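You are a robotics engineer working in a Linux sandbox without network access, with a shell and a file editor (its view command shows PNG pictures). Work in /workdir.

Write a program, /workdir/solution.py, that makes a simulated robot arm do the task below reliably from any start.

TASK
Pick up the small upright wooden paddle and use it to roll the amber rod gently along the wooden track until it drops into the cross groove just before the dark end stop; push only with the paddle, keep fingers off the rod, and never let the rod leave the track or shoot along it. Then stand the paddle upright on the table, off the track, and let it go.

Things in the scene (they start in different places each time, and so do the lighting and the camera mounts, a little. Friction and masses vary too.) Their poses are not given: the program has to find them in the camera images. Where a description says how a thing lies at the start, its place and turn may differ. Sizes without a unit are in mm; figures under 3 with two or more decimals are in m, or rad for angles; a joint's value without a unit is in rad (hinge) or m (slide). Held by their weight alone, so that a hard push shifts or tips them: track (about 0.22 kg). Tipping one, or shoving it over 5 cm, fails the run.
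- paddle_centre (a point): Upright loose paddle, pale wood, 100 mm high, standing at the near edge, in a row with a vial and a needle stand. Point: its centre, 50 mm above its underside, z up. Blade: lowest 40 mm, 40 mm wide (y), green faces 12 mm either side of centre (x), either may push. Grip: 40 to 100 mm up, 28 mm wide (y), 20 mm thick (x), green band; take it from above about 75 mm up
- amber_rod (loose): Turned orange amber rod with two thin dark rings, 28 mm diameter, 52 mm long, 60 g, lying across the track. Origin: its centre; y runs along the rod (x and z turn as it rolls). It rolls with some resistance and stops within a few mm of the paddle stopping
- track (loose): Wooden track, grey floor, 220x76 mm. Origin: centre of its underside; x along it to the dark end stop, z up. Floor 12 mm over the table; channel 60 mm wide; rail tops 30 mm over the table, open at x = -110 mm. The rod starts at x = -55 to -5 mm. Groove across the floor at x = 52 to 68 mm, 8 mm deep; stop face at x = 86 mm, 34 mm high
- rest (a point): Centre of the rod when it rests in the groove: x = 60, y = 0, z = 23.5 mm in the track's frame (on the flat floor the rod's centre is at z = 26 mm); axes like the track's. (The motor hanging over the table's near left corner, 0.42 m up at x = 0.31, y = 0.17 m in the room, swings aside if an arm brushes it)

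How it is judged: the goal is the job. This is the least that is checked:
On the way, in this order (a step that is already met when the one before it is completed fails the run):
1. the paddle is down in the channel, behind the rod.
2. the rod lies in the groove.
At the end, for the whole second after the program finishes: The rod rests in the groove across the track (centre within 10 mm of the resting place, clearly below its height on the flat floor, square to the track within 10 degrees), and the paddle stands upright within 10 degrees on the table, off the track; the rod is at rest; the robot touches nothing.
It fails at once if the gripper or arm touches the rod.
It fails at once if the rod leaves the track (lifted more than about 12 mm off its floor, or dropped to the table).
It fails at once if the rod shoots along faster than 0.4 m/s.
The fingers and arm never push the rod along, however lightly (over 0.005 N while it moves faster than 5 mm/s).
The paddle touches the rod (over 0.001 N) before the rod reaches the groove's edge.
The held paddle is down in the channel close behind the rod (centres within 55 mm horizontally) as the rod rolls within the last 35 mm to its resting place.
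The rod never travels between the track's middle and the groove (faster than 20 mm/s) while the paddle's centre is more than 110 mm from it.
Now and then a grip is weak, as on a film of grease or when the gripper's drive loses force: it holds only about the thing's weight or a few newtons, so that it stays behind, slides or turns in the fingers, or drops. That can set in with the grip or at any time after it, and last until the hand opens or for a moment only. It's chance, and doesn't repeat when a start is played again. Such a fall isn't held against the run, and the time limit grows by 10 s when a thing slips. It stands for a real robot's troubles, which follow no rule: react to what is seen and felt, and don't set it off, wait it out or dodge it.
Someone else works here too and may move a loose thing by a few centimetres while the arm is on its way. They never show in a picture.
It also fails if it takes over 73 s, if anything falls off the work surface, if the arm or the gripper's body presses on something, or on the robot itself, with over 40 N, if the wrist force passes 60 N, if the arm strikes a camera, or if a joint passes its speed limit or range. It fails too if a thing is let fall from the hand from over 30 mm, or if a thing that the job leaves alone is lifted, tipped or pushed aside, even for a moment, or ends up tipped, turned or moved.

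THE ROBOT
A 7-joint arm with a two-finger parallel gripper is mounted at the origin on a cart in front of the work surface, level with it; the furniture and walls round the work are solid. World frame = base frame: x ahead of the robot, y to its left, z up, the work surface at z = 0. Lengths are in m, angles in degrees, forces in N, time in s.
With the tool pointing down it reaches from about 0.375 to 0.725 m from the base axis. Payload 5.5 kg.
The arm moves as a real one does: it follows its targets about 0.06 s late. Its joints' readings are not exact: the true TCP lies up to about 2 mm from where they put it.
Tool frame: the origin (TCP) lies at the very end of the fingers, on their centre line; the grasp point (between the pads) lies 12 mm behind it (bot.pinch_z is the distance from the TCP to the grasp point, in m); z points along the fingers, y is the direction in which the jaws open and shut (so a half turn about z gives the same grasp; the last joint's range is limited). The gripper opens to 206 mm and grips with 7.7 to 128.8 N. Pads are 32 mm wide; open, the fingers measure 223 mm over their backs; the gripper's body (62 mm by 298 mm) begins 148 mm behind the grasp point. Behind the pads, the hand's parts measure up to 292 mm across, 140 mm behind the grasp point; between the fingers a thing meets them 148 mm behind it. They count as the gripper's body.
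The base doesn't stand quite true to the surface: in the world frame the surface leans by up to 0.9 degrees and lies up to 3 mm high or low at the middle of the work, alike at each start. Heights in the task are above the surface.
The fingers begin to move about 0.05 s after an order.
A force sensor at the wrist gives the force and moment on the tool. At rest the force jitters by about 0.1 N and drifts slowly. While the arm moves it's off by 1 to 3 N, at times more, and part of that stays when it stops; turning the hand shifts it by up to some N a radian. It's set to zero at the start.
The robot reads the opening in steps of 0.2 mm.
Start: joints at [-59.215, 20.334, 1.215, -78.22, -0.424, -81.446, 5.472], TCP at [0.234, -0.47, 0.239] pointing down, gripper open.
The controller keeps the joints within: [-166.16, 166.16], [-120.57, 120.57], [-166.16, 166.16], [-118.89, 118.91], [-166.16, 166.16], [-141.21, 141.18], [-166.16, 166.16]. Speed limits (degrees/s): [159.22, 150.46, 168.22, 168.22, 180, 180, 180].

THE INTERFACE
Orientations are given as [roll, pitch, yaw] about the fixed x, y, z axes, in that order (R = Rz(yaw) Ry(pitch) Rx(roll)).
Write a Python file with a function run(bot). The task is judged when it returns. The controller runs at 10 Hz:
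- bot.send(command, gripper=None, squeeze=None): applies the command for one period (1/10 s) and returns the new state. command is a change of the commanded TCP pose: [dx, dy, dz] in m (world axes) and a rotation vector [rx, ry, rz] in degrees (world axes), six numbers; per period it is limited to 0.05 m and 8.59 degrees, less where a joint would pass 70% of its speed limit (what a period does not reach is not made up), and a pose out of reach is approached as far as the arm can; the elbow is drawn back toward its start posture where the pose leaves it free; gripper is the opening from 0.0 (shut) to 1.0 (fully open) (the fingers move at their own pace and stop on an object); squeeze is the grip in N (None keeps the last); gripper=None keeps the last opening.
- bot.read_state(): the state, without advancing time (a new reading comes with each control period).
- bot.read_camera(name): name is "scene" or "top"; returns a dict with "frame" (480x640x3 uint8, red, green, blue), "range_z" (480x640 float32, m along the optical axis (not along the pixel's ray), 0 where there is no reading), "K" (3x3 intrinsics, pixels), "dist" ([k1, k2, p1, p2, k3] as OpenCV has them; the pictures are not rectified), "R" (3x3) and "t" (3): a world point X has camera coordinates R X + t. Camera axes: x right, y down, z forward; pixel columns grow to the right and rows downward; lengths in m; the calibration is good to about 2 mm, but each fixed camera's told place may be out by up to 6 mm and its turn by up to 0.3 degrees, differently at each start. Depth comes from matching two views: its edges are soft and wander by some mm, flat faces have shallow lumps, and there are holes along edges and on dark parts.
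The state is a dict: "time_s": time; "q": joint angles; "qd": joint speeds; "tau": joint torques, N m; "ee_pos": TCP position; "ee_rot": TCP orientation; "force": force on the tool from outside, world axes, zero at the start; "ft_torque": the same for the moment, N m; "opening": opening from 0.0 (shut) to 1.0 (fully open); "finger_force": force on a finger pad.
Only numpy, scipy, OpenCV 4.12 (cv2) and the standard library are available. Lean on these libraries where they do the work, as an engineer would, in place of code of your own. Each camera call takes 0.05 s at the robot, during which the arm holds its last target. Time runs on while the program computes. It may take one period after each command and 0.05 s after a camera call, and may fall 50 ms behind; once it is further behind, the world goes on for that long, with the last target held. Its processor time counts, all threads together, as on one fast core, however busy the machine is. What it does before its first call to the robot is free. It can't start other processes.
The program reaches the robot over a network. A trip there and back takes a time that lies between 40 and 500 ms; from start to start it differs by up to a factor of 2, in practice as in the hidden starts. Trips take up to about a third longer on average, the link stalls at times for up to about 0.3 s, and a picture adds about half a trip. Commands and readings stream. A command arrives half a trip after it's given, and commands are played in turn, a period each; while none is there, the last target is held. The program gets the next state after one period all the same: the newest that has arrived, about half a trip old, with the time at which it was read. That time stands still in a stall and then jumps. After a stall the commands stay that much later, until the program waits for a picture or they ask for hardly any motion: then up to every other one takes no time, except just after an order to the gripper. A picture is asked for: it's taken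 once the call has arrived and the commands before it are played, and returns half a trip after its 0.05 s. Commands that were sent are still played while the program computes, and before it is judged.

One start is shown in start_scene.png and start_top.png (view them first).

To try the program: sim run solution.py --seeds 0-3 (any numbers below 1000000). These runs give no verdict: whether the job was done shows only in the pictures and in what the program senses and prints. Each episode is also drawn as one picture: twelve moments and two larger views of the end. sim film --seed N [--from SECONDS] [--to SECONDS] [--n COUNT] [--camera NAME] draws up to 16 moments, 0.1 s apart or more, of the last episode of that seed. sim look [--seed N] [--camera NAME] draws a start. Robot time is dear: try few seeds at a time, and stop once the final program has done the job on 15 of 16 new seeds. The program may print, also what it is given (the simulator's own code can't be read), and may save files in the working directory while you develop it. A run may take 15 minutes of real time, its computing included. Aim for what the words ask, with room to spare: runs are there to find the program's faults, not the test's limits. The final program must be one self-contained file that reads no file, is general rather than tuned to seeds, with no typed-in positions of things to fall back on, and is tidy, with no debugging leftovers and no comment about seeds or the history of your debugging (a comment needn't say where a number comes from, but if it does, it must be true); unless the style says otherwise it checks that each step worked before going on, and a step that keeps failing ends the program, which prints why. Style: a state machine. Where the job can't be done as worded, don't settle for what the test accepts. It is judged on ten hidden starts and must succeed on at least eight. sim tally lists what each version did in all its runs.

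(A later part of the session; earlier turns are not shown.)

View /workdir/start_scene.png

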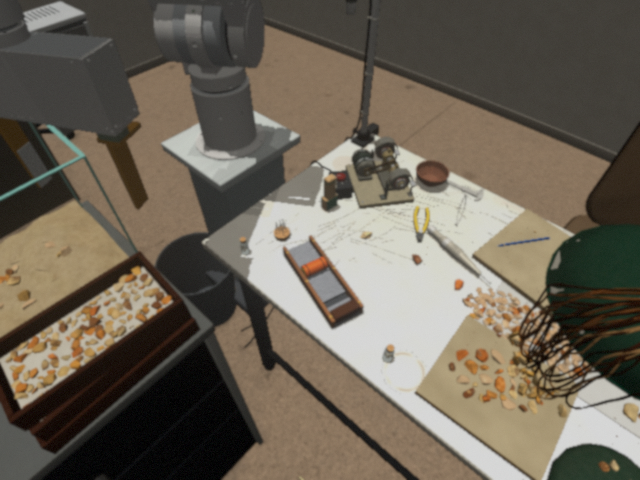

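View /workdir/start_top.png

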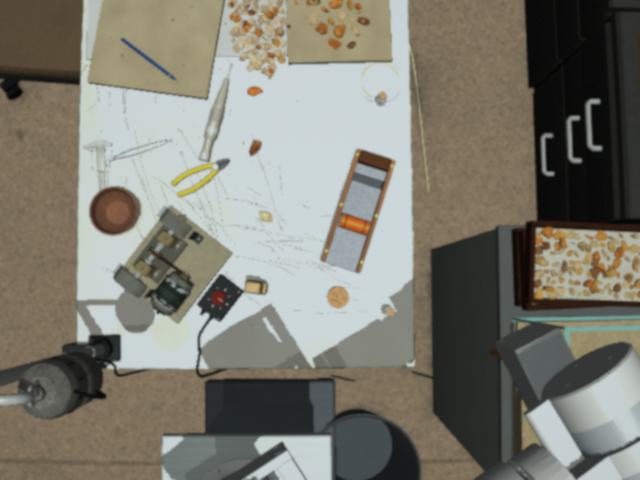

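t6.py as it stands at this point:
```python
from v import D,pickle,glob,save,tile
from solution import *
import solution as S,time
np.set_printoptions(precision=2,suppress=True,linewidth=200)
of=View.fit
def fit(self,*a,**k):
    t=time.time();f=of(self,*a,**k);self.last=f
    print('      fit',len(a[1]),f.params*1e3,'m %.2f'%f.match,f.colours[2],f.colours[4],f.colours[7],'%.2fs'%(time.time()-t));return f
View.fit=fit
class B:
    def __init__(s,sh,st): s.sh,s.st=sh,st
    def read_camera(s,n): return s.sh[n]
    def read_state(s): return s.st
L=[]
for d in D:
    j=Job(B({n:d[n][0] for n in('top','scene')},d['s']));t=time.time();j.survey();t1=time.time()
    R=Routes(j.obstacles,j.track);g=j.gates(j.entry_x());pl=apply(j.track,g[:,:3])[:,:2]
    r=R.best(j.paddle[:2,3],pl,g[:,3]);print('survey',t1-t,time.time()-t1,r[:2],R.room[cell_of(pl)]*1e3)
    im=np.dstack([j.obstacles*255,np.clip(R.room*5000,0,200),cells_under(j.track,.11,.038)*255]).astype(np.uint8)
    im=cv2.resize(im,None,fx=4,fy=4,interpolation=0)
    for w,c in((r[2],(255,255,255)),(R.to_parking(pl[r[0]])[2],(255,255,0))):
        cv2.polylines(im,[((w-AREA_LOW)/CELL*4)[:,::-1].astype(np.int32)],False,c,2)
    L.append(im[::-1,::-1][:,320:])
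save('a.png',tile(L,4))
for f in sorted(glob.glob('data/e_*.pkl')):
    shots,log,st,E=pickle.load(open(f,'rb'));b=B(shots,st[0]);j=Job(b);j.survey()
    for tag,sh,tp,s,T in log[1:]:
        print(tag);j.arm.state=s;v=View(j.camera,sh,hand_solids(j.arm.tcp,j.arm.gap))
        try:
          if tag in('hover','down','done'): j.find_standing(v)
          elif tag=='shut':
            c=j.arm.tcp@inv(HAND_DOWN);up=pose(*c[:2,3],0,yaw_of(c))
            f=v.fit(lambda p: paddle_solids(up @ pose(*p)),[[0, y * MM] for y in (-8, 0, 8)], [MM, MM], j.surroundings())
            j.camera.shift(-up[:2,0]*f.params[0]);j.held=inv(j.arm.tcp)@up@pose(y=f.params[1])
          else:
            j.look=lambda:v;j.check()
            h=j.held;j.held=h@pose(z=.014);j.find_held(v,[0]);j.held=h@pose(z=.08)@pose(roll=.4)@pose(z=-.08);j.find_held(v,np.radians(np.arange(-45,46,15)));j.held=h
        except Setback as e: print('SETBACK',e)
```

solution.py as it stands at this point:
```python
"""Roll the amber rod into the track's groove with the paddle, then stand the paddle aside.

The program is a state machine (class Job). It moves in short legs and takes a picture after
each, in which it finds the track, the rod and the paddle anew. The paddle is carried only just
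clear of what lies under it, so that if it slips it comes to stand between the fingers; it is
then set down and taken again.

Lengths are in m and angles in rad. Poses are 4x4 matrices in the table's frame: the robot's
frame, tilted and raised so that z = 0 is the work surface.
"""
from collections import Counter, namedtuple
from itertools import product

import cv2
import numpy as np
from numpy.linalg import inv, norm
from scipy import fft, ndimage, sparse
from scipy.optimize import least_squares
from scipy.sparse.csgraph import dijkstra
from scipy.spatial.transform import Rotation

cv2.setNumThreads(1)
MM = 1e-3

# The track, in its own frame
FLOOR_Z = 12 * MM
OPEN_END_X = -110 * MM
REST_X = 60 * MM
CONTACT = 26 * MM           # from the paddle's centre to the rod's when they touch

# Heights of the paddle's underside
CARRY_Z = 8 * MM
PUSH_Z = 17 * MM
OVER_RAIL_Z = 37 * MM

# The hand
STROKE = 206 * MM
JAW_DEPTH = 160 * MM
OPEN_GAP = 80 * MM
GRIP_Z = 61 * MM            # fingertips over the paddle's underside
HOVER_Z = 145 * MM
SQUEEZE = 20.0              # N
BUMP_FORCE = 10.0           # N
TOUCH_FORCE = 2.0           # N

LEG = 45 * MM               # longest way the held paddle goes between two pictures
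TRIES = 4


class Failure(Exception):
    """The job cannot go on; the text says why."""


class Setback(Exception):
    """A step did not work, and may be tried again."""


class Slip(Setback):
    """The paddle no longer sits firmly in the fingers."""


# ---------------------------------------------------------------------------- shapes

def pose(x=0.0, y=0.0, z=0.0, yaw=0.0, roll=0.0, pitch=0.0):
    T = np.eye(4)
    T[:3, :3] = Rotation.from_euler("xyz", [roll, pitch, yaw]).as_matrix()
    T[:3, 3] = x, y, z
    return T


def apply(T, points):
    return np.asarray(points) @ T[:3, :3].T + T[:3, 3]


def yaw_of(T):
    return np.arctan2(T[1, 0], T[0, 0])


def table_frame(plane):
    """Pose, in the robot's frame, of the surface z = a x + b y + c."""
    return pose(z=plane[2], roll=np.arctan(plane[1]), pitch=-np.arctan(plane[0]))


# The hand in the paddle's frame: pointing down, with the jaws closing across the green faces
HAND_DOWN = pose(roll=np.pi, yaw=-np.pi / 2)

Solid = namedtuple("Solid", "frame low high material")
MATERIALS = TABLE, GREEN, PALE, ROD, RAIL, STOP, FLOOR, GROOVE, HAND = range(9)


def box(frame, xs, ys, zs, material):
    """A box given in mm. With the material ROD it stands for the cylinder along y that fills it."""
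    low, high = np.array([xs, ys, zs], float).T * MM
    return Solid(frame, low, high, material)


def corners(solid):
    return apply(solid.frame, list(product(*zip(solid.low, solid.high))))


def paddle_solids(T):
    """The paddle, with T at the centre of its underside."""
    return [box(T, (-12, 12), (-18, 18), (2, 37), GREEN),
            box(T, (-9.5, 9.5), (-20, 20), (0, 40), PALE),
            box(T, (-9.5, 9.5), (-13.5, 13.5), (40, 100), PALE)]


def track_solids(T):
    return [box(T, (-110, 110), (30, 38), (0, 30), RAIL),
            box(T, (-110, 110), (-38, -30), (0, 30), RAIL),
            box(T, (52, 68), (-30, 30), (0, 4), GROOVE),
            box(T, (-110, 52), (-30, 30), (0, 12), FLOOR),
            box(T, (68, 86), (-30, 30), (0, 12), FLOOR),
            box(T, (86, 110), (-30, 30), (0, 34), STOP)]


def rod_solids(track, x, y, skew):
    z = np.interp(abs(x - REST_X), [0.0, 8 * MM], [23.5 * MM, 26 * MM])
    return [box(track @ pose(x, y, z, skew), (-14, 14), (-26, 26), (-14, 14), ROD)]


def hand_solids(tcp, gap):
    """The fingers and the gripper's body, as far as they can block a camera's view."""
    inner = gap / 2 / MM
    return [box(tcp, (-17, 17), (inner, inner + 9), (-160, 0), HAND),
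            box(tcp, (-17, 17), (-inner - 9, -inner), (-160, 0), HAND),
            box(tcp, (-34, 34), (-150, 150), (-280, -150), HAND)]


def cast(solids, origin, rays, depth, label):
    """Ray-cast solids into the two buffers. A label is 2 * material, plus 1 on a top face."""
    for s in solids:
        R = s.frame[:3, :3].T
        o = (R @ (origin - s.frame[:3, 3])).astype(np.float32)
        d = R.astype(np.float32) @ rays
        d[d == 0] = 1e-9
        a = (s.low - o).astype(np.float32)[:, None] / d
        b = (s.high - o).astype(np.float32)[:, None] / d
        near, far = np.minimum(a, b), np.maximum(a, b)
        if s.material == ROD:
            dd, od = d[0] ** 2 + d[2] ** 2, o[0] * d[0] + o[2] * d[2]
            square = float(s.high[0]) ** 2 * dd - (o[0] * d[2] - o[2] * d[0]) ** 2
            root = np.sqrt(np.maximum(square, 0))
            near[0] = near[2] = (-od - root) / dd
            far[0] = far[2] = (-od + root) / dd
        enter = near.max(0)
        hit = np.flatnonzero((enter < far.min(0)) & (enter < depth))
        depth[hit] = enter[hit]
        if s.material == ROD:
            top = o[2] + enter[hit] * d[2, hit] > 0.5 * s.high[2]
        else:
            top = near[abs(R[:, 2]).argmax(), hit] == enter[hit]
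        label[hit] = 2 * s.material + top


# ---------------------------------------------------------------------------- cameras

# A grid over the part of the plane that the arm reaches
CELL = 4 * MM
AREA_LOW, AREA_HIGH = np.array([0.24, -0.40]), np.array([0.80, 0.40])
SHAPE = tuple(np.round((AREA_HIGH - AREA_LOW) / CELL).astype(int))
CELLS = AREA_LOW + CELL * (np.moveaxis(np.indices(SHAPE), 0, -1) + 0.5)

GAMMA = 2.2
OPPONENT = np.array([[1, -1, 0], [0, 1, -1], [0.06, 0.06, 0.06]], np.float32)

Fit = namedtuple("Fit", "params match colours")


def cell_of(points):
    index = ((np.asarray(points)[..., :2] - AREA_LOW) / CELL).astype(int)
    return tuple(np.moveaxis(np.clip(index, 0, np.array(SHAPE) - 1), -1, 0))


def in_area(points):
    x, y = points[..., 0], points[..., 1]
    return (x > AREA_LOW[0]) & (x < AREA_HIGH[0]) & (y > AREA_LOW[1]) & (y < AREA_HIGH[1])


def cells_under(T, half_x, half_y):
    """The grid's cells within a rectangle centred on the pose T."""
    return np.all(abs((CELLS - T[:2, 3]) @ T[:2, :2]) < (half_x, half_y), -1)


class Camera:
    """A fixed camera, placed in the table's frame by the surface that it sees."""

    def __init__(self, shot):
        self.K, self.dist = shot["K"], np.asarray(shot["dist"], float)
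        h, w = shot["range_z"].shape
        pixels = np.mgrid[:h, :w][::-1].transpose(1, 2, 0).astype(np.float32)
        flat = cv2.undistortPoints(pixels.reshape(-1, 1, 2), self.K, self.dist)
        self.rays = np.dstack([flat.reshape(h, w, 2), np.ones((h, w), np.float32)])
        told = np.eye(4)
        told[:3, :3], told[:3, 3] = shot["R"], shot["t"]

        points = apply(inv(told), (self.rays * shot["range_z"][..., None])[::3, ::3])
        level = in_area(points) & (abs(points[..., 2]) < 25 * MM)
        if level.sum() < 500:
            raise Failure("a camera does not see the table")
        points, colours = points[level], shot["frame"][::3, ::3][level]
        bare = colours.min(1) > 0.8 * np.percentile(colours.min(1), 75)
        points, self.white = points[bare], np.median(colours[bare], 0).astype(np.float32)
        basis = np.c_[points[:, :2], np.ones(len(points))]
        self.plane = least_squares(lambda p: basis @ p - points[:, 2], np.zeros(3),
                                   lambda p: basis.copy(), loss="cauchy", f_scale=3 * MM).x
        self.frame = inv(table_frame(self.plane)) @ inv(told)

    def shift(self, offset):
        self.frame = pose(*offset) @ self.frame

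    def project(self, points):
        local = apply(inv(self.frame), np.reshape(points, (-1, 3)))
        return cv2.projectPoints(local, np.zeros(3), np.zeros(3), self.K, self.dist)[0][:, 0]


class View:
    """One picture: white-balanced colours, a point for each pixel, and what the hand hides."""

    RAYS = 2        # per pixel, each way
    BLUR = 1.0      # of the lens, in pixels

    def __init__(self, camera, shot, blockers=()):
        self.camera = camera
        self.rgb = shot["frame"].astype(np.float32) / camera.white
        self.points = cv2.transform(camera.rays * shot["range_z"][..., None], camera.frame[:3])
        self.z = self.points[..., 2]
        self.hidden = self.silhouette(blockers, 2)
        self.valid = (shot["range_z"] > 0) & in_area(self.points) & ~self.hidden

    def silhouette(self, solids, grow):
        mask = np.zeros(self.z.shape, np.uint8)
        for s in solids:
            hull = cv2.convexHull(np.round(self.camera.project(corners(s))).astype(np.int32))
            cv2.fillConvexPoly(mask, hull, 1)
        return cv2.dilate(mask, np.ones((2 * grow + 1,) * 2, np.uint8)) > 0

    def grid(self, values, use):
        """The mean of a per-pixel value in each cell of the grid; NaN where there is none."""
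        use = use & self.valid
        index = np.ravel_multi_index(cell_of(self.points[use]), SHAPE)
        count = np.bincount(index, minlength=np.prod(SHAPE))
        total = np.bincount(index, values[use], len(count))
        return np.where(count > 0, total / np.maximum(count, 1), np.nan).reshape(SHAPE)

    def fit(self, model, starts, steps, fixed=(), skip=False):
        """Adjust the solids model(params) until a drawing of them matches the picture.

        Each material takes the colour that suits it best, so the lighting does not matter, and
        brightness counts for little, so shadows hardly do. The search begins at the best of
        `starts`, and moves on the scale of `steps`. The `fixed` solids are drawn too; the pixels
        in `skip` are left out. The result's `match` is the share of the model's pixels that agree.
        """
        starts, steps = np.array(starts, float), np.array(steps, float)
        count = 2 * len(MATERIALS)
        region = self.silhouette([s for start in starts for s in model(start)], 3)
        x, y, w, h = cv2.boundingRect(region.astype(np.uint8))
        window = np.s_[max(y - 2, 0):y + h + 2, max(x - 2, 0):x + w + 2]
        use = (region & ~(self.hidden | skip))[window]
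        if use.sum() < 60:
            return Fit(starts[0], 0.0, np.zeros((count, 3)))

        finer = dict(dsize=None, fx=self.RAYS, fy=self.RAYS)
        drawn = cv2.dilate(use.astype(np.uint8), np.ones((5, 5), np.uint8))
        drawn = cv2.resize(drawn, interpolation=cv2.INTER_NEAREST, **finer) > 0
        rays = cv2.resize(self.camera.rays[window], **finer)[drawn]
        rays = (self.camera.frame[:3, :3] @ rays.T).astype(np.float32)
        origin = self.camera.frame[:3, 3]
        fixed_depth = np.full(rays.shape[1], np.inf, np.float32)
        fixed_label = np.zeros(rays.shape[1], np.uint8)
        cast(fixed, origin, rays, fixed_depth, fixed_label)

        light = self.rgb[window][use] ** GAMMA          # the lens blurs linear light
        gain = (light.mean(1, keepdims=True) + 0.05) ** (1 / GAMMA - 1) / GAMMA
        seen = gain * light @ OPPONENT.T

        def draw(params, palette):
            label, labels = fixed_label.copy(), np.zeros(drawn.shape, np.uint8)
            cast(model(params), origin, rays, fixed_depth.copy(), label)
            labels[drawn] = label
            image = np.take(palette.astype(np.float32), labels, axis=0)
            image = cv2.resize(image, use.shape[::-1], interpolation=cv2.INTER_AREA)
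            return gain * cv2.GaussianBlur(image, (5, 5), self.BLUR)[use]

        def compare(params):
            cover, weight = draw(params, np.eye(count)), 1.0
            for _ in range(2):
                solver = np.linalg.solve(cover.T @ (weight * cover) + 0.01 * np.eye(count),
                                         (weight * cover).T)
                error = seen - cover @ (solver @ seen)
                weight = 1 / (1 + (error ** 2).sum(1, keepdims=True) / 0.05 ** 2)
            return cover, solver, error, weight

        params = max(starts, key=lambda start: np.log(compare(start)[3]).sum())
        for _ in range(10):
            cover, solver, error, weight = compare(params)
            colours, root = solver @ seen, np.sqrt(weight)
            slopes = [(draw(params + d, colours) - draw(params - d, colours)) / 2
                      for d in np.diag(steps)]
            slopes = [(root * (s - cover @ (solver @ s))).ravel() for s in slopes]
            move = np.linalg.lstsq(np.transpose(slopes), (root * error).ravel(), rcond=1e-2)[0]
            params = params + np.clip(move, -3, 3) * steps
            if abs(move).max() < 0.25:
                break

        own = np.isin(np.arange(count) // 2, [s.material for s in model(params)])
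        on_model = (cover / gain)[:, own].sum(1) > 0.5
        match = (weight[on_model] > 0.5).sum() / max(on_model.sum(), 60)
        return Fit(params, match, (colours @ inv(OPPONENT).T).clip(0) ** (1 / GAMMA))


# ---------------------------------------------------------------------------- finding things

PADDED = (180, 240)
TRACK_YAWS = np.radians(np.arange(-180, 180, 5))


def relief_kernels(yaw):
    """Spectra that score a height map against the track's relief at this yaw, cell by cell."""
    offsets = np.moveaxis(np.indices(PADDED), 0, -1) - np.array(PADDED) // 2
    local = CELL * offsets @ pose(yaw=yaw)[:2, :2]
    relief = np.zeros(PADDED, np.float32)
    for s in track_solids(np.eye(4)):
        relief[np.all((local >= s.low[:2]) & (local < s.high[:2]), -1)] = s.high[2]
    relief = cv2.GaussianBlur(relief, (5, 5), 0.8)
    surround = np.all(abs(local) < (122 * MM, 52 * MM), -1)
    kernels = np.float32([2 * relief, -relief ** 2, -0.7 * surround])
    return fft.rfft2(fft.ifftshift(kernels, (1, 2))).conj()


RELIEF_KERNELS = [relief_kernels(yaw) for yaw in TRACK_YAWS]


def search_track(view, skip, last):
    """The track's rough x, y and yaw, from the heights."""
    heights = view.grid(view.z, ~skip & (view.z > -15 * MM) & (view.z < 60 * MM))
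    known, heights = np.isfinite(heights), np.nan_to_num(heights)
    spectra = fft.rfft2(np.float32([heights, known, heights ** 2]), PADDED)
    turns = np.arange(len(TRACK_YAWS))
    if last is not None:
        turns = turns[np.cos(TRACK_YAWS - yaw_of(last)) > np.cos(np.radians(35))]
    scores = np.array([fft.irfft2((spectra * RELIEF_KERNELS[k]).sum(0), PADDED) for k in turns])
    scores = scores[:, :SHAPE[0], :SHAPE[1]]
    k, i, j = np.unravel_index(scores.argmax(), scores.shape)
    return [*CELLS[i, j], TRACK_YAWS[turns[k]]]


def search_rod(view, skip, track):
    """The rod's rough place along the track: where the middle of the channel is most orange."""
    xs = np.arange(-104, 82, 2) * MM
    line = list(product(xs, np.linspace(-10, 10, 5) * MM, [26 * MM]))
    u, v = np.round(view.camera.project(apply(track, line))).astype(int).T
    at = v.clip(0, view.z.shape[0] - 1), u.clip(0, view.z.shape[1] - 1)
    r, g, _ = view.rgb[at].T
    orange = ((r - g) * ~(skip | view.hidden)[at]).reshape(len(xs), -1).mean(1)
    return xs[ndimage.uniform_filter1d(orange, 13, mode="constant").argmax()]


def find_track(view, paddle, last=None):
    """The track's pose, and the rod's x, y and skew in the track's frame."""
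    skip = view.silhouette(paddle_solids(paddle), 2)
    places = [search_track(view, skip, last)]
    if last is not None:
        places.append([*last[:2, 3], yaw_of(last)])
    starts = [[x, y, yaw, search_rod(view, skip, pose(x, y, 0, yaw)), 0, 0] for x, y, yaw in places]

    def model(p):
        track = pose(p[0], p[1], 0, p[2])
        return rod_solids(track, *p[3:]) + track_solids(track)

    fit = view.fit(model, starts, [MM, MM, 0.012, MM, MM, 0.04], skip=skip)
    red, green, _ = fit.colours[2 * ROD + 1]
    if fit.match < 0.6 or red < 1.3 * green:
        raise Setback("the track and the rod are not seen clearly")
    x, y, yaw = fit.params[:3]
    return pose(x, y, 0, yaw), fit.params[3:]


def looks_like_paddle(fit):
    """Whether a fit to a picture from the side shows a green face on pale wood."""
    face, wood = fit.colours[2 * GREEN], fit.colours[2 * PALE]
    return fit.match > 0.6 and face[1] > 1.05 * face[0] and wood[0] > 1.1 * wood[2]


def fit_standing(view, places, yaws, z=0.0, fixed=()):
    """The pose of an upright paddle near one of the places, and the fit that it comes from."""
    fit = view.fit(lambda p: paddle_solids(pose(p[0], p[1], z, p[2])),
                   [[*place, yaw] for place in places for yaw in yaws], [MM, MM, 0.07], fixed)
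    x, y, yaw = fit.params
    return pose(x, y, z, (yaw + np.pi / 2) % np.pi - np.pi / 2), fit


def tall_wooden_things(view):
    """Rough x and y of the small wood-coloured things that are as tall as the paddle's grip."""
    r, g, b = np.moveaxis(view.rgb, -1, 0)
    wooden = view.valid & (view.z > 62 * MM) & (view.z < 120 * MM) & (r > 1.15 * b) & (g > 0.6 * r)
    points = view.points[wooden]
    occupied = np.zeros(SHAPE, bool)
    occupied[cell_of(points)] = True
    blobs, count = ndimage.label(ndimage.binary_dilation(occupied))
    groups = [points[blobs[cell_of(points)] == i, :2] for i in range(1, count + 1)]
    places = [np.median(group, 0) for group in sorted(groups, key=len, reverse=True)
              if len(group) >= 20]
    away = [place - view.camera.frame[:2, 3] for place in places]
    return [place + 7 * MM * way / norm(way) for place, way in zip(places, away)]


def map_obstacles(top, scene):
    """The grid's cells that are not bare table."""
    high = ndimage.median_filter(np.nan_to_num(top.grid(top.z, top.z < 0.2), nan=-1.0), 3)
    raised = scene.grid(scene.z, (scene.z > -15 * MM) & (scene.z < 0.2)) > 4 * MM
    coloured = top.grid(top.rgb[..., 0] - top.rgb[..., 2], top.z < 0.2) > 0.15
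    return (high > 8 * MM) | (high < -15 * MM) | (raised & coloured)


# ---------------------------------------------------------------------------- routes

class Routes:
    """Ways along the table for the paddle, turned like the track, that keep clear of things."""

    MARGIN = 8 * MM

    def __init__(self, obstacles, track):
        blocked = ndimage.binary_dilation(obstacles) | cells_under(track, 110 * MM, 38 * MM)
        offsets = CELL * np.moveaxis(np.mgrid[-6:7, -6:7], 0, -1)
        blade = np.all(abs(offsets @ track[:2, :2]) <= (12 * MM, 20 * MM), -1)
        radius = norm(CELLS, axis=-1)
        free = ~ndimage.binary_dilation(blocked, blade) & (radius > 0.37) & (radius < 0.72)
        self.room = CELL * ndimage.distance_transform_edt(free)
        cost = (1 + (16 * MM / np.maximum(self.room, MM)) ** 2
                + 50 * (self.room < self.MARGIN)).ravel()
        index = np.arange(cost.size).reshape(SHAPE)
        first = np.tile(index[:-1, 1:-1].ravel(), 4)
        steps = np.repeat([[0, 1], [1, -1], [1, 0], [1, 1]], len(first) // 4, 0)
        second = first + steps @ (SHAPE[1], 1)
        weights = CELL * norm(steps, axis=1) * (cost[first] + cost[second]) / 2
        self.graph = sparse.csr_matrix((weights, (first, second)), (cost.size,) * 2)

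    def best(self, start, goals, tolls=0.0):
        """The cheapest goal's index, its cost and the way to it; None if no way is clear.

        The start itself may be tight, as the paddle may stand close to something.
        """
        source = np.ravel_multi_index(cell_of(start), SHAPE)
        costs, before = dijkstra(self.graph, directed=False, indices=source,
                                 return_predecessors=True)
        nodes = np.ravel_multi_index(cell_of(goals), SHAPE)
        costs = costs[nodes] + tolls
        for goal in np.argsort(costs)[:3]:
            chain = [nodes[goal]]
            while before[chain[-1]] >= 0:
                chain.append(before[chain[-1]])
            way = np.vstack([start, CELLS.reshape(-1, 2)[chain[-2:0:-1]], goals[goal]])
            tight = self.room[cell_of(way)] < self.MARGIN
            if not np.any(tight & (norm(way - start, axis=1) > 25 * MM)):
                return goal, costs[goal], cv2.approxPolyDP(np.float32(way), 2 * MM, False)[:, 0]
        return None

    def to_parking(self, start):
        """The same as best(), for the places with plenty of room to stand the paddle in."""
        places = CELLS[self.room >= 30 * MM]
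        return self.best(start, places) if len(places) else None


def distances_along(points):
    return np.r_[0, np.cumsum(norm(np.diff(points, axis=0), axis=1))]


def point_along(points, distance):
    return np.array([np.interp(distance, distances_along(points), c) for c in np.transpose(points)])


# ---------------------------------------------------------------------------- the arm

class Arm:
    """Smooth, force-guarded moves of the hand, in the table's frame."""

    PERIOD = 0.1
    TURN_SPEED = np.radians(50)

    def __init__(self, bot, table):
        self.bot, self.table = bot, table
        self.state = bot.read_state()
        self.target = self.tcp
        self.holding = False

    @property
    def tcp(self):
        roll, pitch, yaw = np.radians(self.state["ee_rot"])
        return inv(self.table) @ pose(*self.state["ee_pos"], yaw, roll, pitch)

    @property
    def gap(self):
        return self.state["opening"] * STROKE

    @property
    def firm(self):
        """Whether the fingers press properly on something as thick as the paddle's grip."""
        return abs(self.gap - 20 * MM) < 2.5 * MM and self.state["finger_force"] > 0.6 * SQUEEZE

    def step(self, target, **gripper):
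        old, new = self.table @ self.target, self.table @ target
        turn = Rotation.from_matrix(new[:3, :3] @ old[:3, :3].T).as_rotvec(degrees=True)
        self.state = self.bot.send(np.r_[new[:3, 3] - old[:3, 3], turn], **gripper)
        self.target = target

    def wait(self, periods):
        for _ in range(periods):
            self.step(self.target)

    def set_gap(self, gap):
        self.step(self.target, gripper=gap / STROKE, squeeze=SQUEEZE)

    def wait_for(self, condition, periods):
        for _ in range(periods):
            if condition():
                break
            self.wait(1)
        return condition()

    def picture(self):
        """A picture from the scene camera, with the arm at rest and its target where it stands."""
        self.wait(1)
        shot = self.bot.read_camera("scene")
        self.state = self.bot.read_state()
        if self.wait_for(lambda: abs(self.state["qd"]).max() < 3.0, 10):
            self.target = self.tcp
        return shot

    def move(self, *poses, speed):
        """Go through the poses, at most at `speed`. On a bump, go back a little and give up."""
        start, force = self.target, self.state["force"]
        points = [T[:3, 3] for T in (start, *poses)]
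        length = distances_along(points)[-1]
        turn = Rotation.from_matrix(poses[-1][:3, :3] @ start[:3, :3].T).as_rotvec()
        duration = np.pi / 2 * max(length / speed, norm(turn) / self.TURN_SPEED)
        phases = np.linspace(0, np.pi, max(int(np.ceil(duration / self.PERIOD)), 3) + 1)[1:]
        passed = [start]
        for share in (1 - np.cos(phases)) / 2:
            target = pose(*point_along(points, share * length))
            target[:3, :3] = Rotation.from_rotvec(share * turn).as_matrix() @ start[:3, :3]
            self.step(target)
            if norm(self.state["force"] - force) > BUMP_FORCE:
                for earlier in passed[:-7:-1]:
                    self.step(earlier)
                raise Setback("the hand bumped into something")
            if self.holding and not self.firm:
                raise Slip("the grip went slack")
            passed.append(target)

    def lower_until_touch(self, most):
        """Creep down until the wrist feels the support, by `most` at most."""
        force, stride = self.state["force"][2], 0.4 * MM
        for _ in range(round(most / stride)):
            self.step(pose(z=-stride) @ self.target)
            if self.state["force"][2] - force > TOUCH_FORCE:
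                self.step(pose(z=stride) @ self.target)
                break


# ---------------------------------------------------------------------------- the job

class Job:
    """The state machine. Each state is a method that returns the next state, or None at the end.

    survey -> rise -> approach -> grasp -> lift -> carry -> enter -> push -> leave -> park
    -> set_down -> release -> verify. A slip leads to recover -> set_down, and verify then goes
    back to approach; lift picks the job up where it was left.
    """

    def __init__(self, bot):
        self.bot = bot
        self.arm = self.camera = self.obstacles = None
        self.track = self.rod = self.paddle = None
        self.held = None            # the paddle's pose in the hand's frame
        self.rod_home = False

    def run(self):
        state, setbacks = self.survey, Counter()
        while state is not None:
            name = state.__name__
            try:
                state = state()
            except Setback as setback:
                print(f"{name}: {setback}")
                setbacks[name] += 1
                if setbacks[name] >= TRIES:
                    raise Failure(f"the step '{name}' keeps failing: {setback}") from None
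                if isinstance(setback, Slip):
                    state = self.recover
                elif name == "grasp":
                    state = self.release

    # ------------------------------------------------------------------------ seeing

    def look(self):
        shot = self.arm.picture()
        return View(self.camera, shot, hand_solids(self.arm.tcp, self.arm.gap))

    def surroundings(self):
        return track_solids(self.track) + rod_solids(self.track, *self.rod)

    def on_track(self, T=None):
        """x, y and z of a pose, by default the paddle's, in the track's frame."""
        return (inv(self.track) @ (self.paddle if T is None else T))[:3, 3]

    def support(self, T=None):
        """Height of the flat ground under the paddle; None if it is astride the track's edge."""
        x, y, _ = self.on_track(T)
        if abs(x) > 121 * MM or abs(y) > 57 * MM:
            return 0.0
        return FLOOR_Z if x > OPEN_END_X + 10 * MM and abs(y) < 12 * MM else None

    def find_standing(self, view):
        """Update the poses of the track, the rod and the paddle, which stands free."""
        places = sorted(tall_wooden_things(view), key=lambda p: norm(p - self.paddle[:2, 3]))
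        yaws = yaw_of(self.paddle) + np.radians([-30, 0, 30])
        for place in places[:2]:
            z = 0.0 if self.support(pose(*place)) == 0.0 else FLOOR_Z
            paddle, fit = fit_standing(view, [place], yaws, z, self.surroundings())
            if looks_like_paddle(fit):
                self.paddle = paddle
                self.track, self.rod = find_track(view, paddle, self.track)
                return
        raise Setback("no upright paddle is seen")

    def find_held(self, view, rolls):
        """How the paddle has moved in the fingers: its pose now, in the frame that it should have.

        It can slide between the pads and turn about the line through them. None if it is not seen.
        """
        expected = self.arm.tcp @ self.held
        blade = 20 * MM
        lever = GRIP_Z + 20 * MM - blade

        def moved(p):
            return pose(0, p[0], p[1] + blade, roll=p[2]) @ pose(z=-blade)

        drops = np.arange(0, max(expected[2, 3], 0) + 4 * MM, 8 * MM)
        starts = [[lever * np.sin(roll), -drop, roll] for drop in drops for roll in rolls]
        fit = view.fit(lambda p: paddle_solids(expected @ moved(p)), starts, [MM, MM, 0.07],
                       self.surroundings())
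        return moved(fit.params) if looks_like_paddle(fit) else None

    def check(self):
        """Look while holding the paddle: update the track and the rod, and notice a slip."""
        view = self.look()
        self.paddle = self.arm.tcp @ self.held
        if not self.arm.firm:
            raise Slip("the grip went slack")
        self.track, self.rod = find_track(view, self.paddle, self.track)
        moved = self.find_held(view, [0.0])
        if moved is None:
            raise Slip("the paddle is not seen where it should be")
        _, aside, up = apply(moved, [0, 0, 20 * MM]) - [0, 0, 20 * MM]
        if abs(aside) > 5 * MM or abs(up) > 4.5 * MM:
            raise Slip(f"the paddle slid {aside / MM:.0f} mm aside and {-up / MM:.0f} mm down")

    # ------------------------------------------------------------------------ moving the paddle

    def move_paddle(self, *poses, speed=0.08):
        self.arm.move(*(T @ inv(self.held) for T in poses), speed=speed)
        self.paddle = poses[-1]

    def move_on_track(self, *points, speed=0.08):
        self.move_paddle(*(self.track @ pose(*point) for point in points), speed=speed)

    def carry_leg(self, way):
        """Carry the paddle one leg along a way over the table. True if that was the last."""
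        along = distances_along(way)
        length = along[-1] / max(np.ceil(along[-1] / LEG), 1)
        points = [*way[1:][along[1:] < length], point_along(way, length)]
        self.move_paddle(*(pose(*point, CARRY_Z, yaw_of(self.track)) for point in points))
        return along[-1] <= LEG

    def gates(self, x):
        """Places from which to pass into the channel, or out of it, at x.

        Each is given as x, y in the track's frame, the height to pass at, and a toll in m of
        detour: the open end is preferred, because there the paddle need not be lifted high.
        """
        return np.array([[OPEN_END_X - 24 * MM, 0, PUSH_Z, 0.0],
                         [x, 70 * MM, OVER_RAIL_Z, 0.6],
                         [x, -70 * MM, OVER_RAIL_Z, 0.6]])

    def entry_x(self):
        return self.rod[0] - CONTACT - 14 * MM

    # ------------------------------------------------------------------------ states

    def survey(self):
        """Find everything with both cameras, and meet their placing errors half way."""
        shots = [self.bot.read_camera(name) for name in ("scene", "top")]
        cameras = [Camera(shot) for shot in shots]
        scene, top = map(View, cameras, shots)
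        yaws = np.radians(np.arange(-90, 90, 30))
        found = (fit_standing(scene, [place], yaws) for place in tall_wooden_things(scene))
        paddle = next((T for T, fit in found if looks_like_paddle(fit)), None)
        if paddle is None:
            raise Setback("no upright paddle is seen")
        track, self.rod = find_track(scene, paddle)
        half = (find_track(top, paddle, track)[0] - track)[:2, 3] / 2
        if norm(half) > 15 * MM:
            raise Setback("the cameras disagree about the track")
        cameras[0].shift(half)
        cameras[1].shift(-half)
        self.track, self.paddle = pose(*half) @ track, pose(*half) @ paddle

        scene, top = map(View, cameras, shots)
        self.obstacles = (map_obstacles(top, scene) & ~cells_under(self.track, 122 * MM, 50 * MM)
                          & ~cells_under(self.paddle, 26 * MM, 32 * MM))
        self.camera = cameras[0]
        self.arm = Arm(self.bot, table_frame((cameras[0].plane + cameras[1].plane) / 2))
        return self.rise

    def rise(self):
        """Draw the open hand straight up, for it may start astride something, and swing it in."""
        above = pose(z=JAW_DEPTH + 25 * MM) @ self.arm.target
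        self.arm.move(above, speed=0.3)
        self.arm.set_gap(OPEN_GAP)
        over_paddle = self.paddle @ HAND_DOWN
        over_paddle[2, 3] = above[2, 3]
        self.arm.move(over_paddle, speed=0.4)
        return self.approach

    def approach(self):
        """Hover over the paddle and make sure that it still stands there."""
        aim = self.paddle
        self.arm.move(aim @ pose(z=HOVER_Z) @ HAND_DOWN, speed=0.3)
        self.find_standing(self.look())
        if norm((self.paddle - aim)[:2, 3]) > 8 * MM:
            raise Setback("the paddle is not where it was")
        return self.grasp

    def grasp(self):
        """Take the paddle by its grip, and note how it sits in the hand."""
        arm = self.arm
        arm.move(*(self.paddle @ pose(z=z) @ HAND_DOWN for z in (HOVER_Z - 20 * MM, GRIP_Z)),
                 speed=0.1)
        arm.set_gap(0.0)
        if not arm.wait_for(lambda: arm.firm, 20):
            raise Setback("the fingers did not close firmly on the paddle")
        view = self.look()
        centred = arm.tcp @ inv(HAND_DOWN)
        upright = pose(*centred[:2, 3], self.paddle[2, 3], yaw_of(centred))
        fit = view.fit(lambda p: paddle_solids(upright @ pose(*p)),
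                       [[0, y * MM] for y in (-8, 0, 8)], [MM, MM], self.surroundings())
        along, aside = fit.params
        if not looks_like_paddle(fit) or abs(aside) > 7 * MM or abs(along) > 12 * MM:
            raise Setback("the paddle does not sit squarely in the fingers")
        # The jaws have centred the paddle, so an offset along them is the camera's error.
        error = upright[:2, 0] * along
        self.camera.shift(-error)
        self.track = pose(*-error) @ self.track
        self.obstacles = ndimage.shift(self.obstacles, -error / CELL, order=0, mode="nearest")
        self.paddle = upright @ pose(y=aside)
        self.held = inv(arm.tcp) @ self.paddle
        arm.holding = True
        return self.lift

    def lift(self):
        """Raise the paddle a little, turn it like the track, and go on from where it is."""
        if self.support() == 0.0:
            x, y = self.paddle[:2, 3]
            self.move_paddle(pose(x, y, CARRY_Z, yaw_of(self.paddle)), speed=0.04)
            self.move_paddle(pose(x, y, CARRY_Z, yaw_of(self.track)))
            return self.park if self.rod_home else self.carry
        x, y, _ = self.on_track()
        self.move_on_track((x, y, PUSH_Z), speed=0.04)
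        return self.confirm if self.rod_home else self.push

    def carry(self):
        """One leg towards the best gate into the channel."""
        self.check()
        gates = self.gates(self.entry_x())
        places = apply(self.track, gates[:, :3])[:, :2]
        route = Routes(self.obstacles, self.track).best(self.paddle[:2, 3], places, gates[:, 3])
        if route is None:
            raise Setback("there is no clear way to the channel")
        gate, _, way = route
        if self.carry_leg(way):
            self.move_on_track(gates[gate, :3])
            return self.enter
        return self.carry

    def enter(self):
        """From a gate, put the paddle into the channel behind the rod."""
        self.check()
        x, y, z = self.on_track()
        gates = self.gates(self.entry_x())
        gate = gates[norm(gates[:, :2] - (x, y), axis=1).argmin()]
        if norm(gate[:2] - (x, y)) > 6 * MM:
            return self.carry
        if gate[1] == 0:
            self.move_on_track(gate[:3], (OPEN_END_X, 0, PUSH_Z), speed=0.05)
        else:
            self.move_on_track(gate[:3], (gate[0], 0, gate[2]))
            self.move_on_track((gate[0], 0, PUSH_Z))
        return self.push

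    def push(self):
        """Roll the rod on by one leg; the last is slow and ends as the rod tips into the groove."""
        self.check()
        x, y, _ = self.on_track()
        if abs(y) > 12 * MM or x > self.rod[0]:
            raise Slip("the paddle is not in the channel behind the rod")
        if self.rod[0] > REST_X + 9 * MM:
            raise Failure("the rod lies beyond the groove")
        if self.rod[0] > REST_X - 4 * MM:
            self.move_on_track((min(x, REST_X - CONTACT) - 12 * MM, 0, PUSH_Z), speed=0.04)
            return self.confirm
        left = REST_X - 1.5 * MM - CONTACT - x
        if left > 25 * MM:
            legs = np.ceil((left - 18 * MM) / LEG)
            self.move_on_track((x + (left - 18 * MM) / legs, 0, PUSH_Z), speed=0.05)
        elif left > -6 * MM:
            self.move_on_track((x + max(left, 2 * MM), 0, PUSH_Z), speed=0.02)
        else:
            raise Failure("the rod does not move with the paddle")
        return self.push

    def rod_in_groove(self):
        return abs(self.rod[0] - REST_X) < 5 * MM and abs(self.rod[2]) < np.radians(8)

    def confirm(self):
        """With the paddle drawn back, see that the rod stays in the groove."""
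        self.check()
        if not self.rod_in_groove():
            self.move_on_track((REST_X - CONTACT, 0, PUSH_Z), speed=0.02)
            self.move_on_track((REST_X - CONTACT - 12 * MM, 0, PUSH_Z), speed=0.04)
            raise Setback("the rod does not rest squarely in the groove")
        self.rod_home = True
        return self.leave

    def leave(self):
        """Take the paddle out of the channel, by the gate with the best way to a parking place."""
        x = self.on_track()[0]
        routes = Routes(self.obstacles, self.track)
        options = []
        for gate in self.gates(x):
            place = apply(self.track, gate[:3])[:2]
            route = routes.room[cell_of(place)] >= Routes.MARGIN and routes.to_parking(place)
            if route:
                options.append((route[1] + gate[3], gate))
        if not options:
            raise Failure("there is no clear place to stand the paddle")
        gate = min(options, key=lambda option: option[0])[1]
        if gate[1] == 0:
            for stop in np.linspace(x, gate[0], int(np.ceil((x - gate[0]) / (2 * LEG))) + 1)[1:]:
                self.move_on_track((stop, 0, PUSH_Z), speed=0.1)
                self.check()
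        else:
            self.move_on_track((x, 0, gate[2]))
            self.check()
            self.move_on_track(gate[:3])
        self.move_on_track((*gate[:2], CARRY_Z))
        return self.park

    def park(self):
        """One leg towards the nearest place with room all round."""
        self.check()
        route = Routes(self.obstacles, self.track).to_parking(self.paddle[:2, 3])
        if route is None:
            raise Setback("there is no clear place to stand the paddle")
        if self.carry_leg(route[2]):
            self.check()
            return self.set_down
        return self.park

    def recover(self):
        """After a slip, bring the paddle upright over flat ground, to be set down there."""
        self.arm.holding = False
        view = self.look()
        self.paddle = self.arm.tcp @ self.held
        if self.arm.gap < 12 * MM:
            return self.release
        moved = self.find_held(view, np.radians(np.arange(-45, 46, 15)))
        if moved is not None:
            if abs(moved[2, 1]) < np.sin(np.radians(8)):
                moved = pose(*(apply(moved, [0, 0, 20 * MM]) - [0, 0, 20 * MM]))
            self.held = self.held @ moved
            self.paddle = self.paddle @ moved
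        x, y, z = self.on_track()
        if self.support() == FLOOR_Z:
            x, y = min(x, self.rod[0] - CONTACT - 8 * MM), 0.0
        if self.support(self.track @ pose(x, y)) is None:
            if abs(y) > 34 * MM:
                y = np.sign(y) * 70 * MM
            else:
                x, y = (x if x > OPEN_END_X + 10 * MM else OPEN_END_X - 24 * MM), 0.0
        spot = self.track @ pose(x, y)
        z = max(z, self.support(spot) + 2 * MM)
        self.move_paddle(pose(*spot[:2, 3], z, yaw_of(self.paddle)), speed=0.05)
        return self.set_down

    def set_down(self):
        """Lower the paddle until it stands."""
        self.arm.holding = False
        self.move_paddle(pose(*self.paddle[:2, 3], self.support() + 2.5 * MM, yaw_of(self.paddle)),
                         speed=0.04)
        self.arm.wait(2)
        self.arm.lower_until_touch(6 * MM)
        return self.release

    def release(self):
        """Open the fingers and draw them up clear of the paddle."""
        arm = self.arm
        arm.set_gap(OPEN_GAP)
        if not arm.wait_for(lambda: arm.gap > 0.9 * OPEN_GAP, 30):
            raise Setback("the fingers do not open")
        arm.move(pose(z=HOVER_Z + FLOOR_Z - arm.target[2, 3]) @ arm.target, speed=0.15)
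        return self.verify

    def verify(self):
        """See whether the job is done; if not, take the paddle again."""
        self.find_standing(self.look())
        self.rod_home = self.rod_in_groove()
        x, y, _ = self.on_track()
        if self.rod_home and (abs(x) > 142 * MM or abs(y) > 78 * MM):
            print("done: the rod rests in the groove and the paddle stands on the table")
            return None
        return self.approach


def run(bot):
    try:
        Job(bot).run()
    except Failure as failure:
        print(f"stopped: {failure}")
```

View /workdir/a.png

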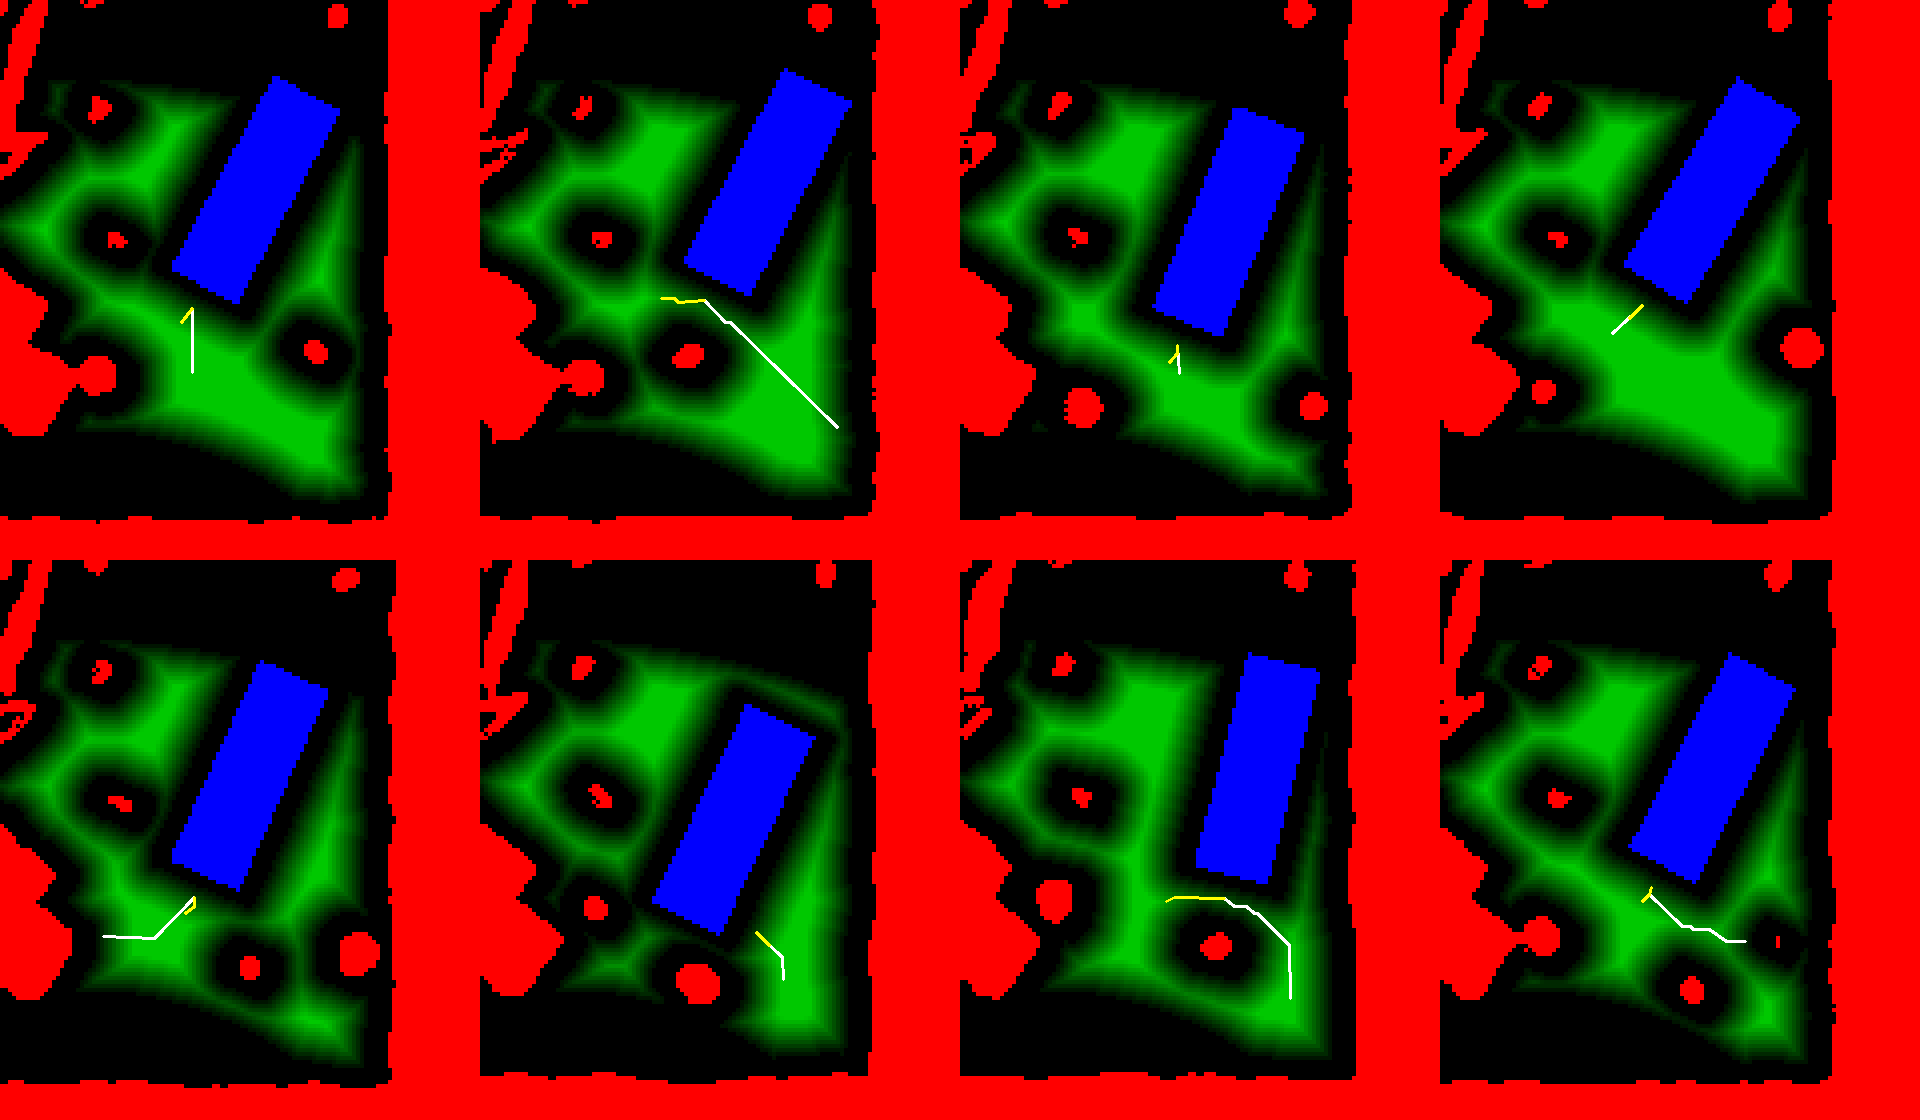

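```bash
cd /workdir; python3 - <<'E'
s=open('solution.py').read()
def rep(a,b):
    global s
    assert s.count(a)==1,(s.count(a),a); s=s.replace(a,b)
rep('''        if s.material == ROD:
            top = o[2] + enter[hit] * d[2, hit] > 0.5 * s.high[2]
        else:
            top = near[abs(R[:, 2]).argmax(), hit] == enter[hit]
        label[hit] = 2 * s.material + top
''','''        top = s.material != ROD and near[abs(R[:, 2]).argmax(), hit] == enter[hit]
        label[hit] = 2 * s.material + top
''')
rep('Fit = namedtuple("Fit", "params match colours")\n','Fit = namedtuple("Fit", "params found")\n')
rep('def fit(self, model, starts, steps, fixed=(), skip=False):','def fit(self, model, starts, steps, fixed=()):')
rep('''`starts`, and moves on the scale of `steps`. The `fixed` solids are drawn too; the pixels
        in `skip` are left out. The result's `match` is the share of the model's pixels that agree.
''','''`starts`, and moves on the scale of `steps`. The `fixed` solids are drawn too. The thing
        counts as found if most of its pixels agree and its colours are of the right kind.
''')
rep('region & ~(self.hidden | skip)','region & ~self.hidden')
rep('Fit(starts[0], 0.0, np.zeros((count, 3)))','Fit(starts[0], False)')
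rep('''        count = 2 * len(MATERIALS)
''','''        count = 2 * len(MATERIALS)
        materials = {s.material for s in model(starts[0])}
''')
rep('''        params = max(starts, key=lambda start: np.log(compare(start)[3]).sum())
''','''        def right_colours(solver):
            rgb = (solver @ seen @ inv(OPPONENT).T).clip(0) ** (1 / GAMMA)
            return all(HUES[m](*rgb[2 * m]) for m in materials & HUES.keys())

        def merit(params):
            _, solver, _, weight = compare(params)
            return right_colours(solver), np.log(weight).sum()

        params = max(starts, key=merit)
''')
rep('''        own = np.isin(np.arange(count) // 2, [s.material for s in model(params)])
''','''        own = np.isin(np.arange(count) // 2, list(materials))
''')
rep('return Fit(params, match, (colours @ inv(OPPONENT).T).clip(0) ** (1 / GAMMA))','return Fit(params, match > 0.6 and right_colours(solver))')
rep('''Fit = namedtuple''','''HUES = {GREEN: lambda r, g, b: g > 1.04 * r,
        PALE: lambda r, g, b: r > 1.1 * b and r > g > 0.65 * r,
        ROD: lambda r, g, b: r > 1.3 * g}

Fit = namedtuple''')
rep('''0.04], skip=skip)
    red, green, _ = fit.colours[2 * ROD + 1]
    if fit.match < 0.6 or red < 1.3 * green:
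''','''0.04], paddle_solids(paddle))
    if not fit.found:
''')
a=s.index('def looks_like_paddle');b=s.index('def fit_standing');s=s[:a]+s[b:]
rep('''"""The pose of an upright paddle near one of the places, and the fit that it comes from."""''','''"""The pose of an upright paddle that stands near the place, or None."""''')
rep('def fit_standing(view, places, yaws','def fit_standing(view, place, yaws')
rep('[[*place, yaw] for place in places for yaw in yaws]','[[*place, yaw] for yaw in yaws]')
rep('return pose(x, y, z, (yaw + np.pi / 2) % np.pi - np.pi / 2), fit','return pose(x, y, z, (yaw + np.pi / 2) % np.pi - np.pi / 2) if fit.found else None')
rep('''paddle, fit = fit_standing(view, [place], yaws, z, self.surroundings())
            if looks_like_paddle(fit):''','''paddle = fit_standing(view, place, yaws, z, self.surroundings())
            if paddle is not None:''')
rep('moved(fit.params) if looks_like_paddle(fit) else','moved(fit.params) if fit.found else')
rep('fit_standing(scene, [place], yaws)','fit_standing(scene, place, yaws)')
rep('next((T for T, fit in found if looks_like_paddle(fit)), None)','next((T for T in found if T is not None), None)')
rep('if not looks_like_paddle(fit) or abs(aside)','if not fit.found or abs(aside)')
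a=s.index('def tall_wooden_things');b=s.index('def map_obstacles')
s=s[:a]+'''def tall_wooden_things(view):
    """Rough x and y of the slim, wood-coloured things that are as tall as the paddle's grip."""
    tall = view.valid & (view.z > 62 * MM) & (view.z < 120 * MM)
    points, (r, g, b) = view.points[tall][:, :2], view.rgb[tall].T
    wooden = points[(r > 1.15 * b) & (g > 0.6 * r)]
    occupied = np.zeros(SHAPE, bool)
    occupied[cell_of(wooden)] = True
    blobs, count = ndimage.label(ndimage.binary_dilation(occupied))
    places = []
    for group in (wooden[blobs[cell_of(wooden)] == i] for i in range(1, count + 1)):
        place = np.median(group, 0)
        distance = norm(points - place, axis=1)
        neighbours = np.sum((distance > 35 * MM) & (distance < 60 * MM))
        if len(group) >= max(20, neighbours):
            away = place - view.camera.frame[:2, 3]         # only its near side is seen
            places.append(place + 7 * MM * away / norm(away))
    return places


'''+s[b:]
open('solution.py','w').write(s)
t=open('t6.py').read()
t=t.replace("'m %.2f'%f.match,f.colours[2],f.colours[4],f.colours[7],","f.found,")
open('t6.py','w').write(t)
E
OMP_NUM_THREADS=1 python3 t6.py | cut -c1-110
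```

```text
      fit 6 [ 431.56 -116.81 -494.38] True 0.04s
      fit 1 [ 613.9  -179.37 -493.86   -8.58    2.41  -35.81] True 0.22s
      fit 2 [ 605.95 -171.66 -495.01   -5.17    0.19   -8.43] True 0.45s
survey 1.4292778968811035 0.018971681594848633 (np.int64(0), np.float64(0.08039032431102178)) [14.42 14.42 12.
      fit 6 [ 373.57 -275.13  125.56] True 0.04s
      fit 1 [ 618.46 -204.76 -483.31  -46.82    3.9   -15.52] True 0.26s
      fit 2 [ 616.96 -209.38 -482.48  -44.21    1.38    4.5 ] True 0.47s
survey 1.067772626876831 0.0329740047454834 (np.int64(0), np.float64(0.2485962648571288)) [14.42 12.65 14.42]
      fit 6 [ 424.33 -139.65 -523.97] True 0.03s
      fit 1 [ 576.22 -188.52 -392.29  -12.81    5.5     7.68] True 0.31s
      fit 2 [ 580.75 -189.   -392.71  -10.67    0.81   -7.25] True 0.44s
survey 1.1016900539398193 0.02078413963317871 (np.int64(0), np.float64(0.04255048636545302)) [12.65 16.49 14.4
      fit 6 [ 464.    -92.05 -237.63] True 0.05s
      fit 1 [ 606.18 -191.73 -548.5   -17.79    3.49   31.74] True 0.26s
      fit 2 [ 611.76 -192.59 -547.96  -13.45    1.05   16.43] True 0.28s
survey 0.8524429798126221 0.020255327224731445 (np.int64(0), np.float64(0.05343971357241009)) [14.42 14.42 14.
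      fit 6 [424.18 -25.8    6.95] True 0.04s
      fit 1 [ 585.13 -171.27 -425.56  -45.98    3.71  -15.63] True 0.26s
      fit 2 [ 583.74 -167.44 -432.79  -43.16    0.45  -11.58] True 0.39s
survey 0.9777255058288574 0.022151947021484375 (np.int64(0), np.float64(0.15556804173213268)) [12.65  4.   12.
      fit 6 [ 323.    253.38 -674.76] True 0.11s
      fit 1 [ 541.59 -174.77 -447.4   -58.86    3.47  -24.68] True 0.60s
      fit 2 [ 538.75 -171.71 -453.34  -51.98   -0.31   18.77] True 0.35s
Traceback (most recent call last):
  File "/workdir/t6.py", line 18, in <module>
    r=R.best(j.paddle[:2,3],pl,g[:,3]);print('survey',t1-t,time.time()-t1,r[:2],R.room[cell_of(pl)]*1e3)
                                                                          ~^^^^
TypeError: 'NoneType' object is not subscriptable
```

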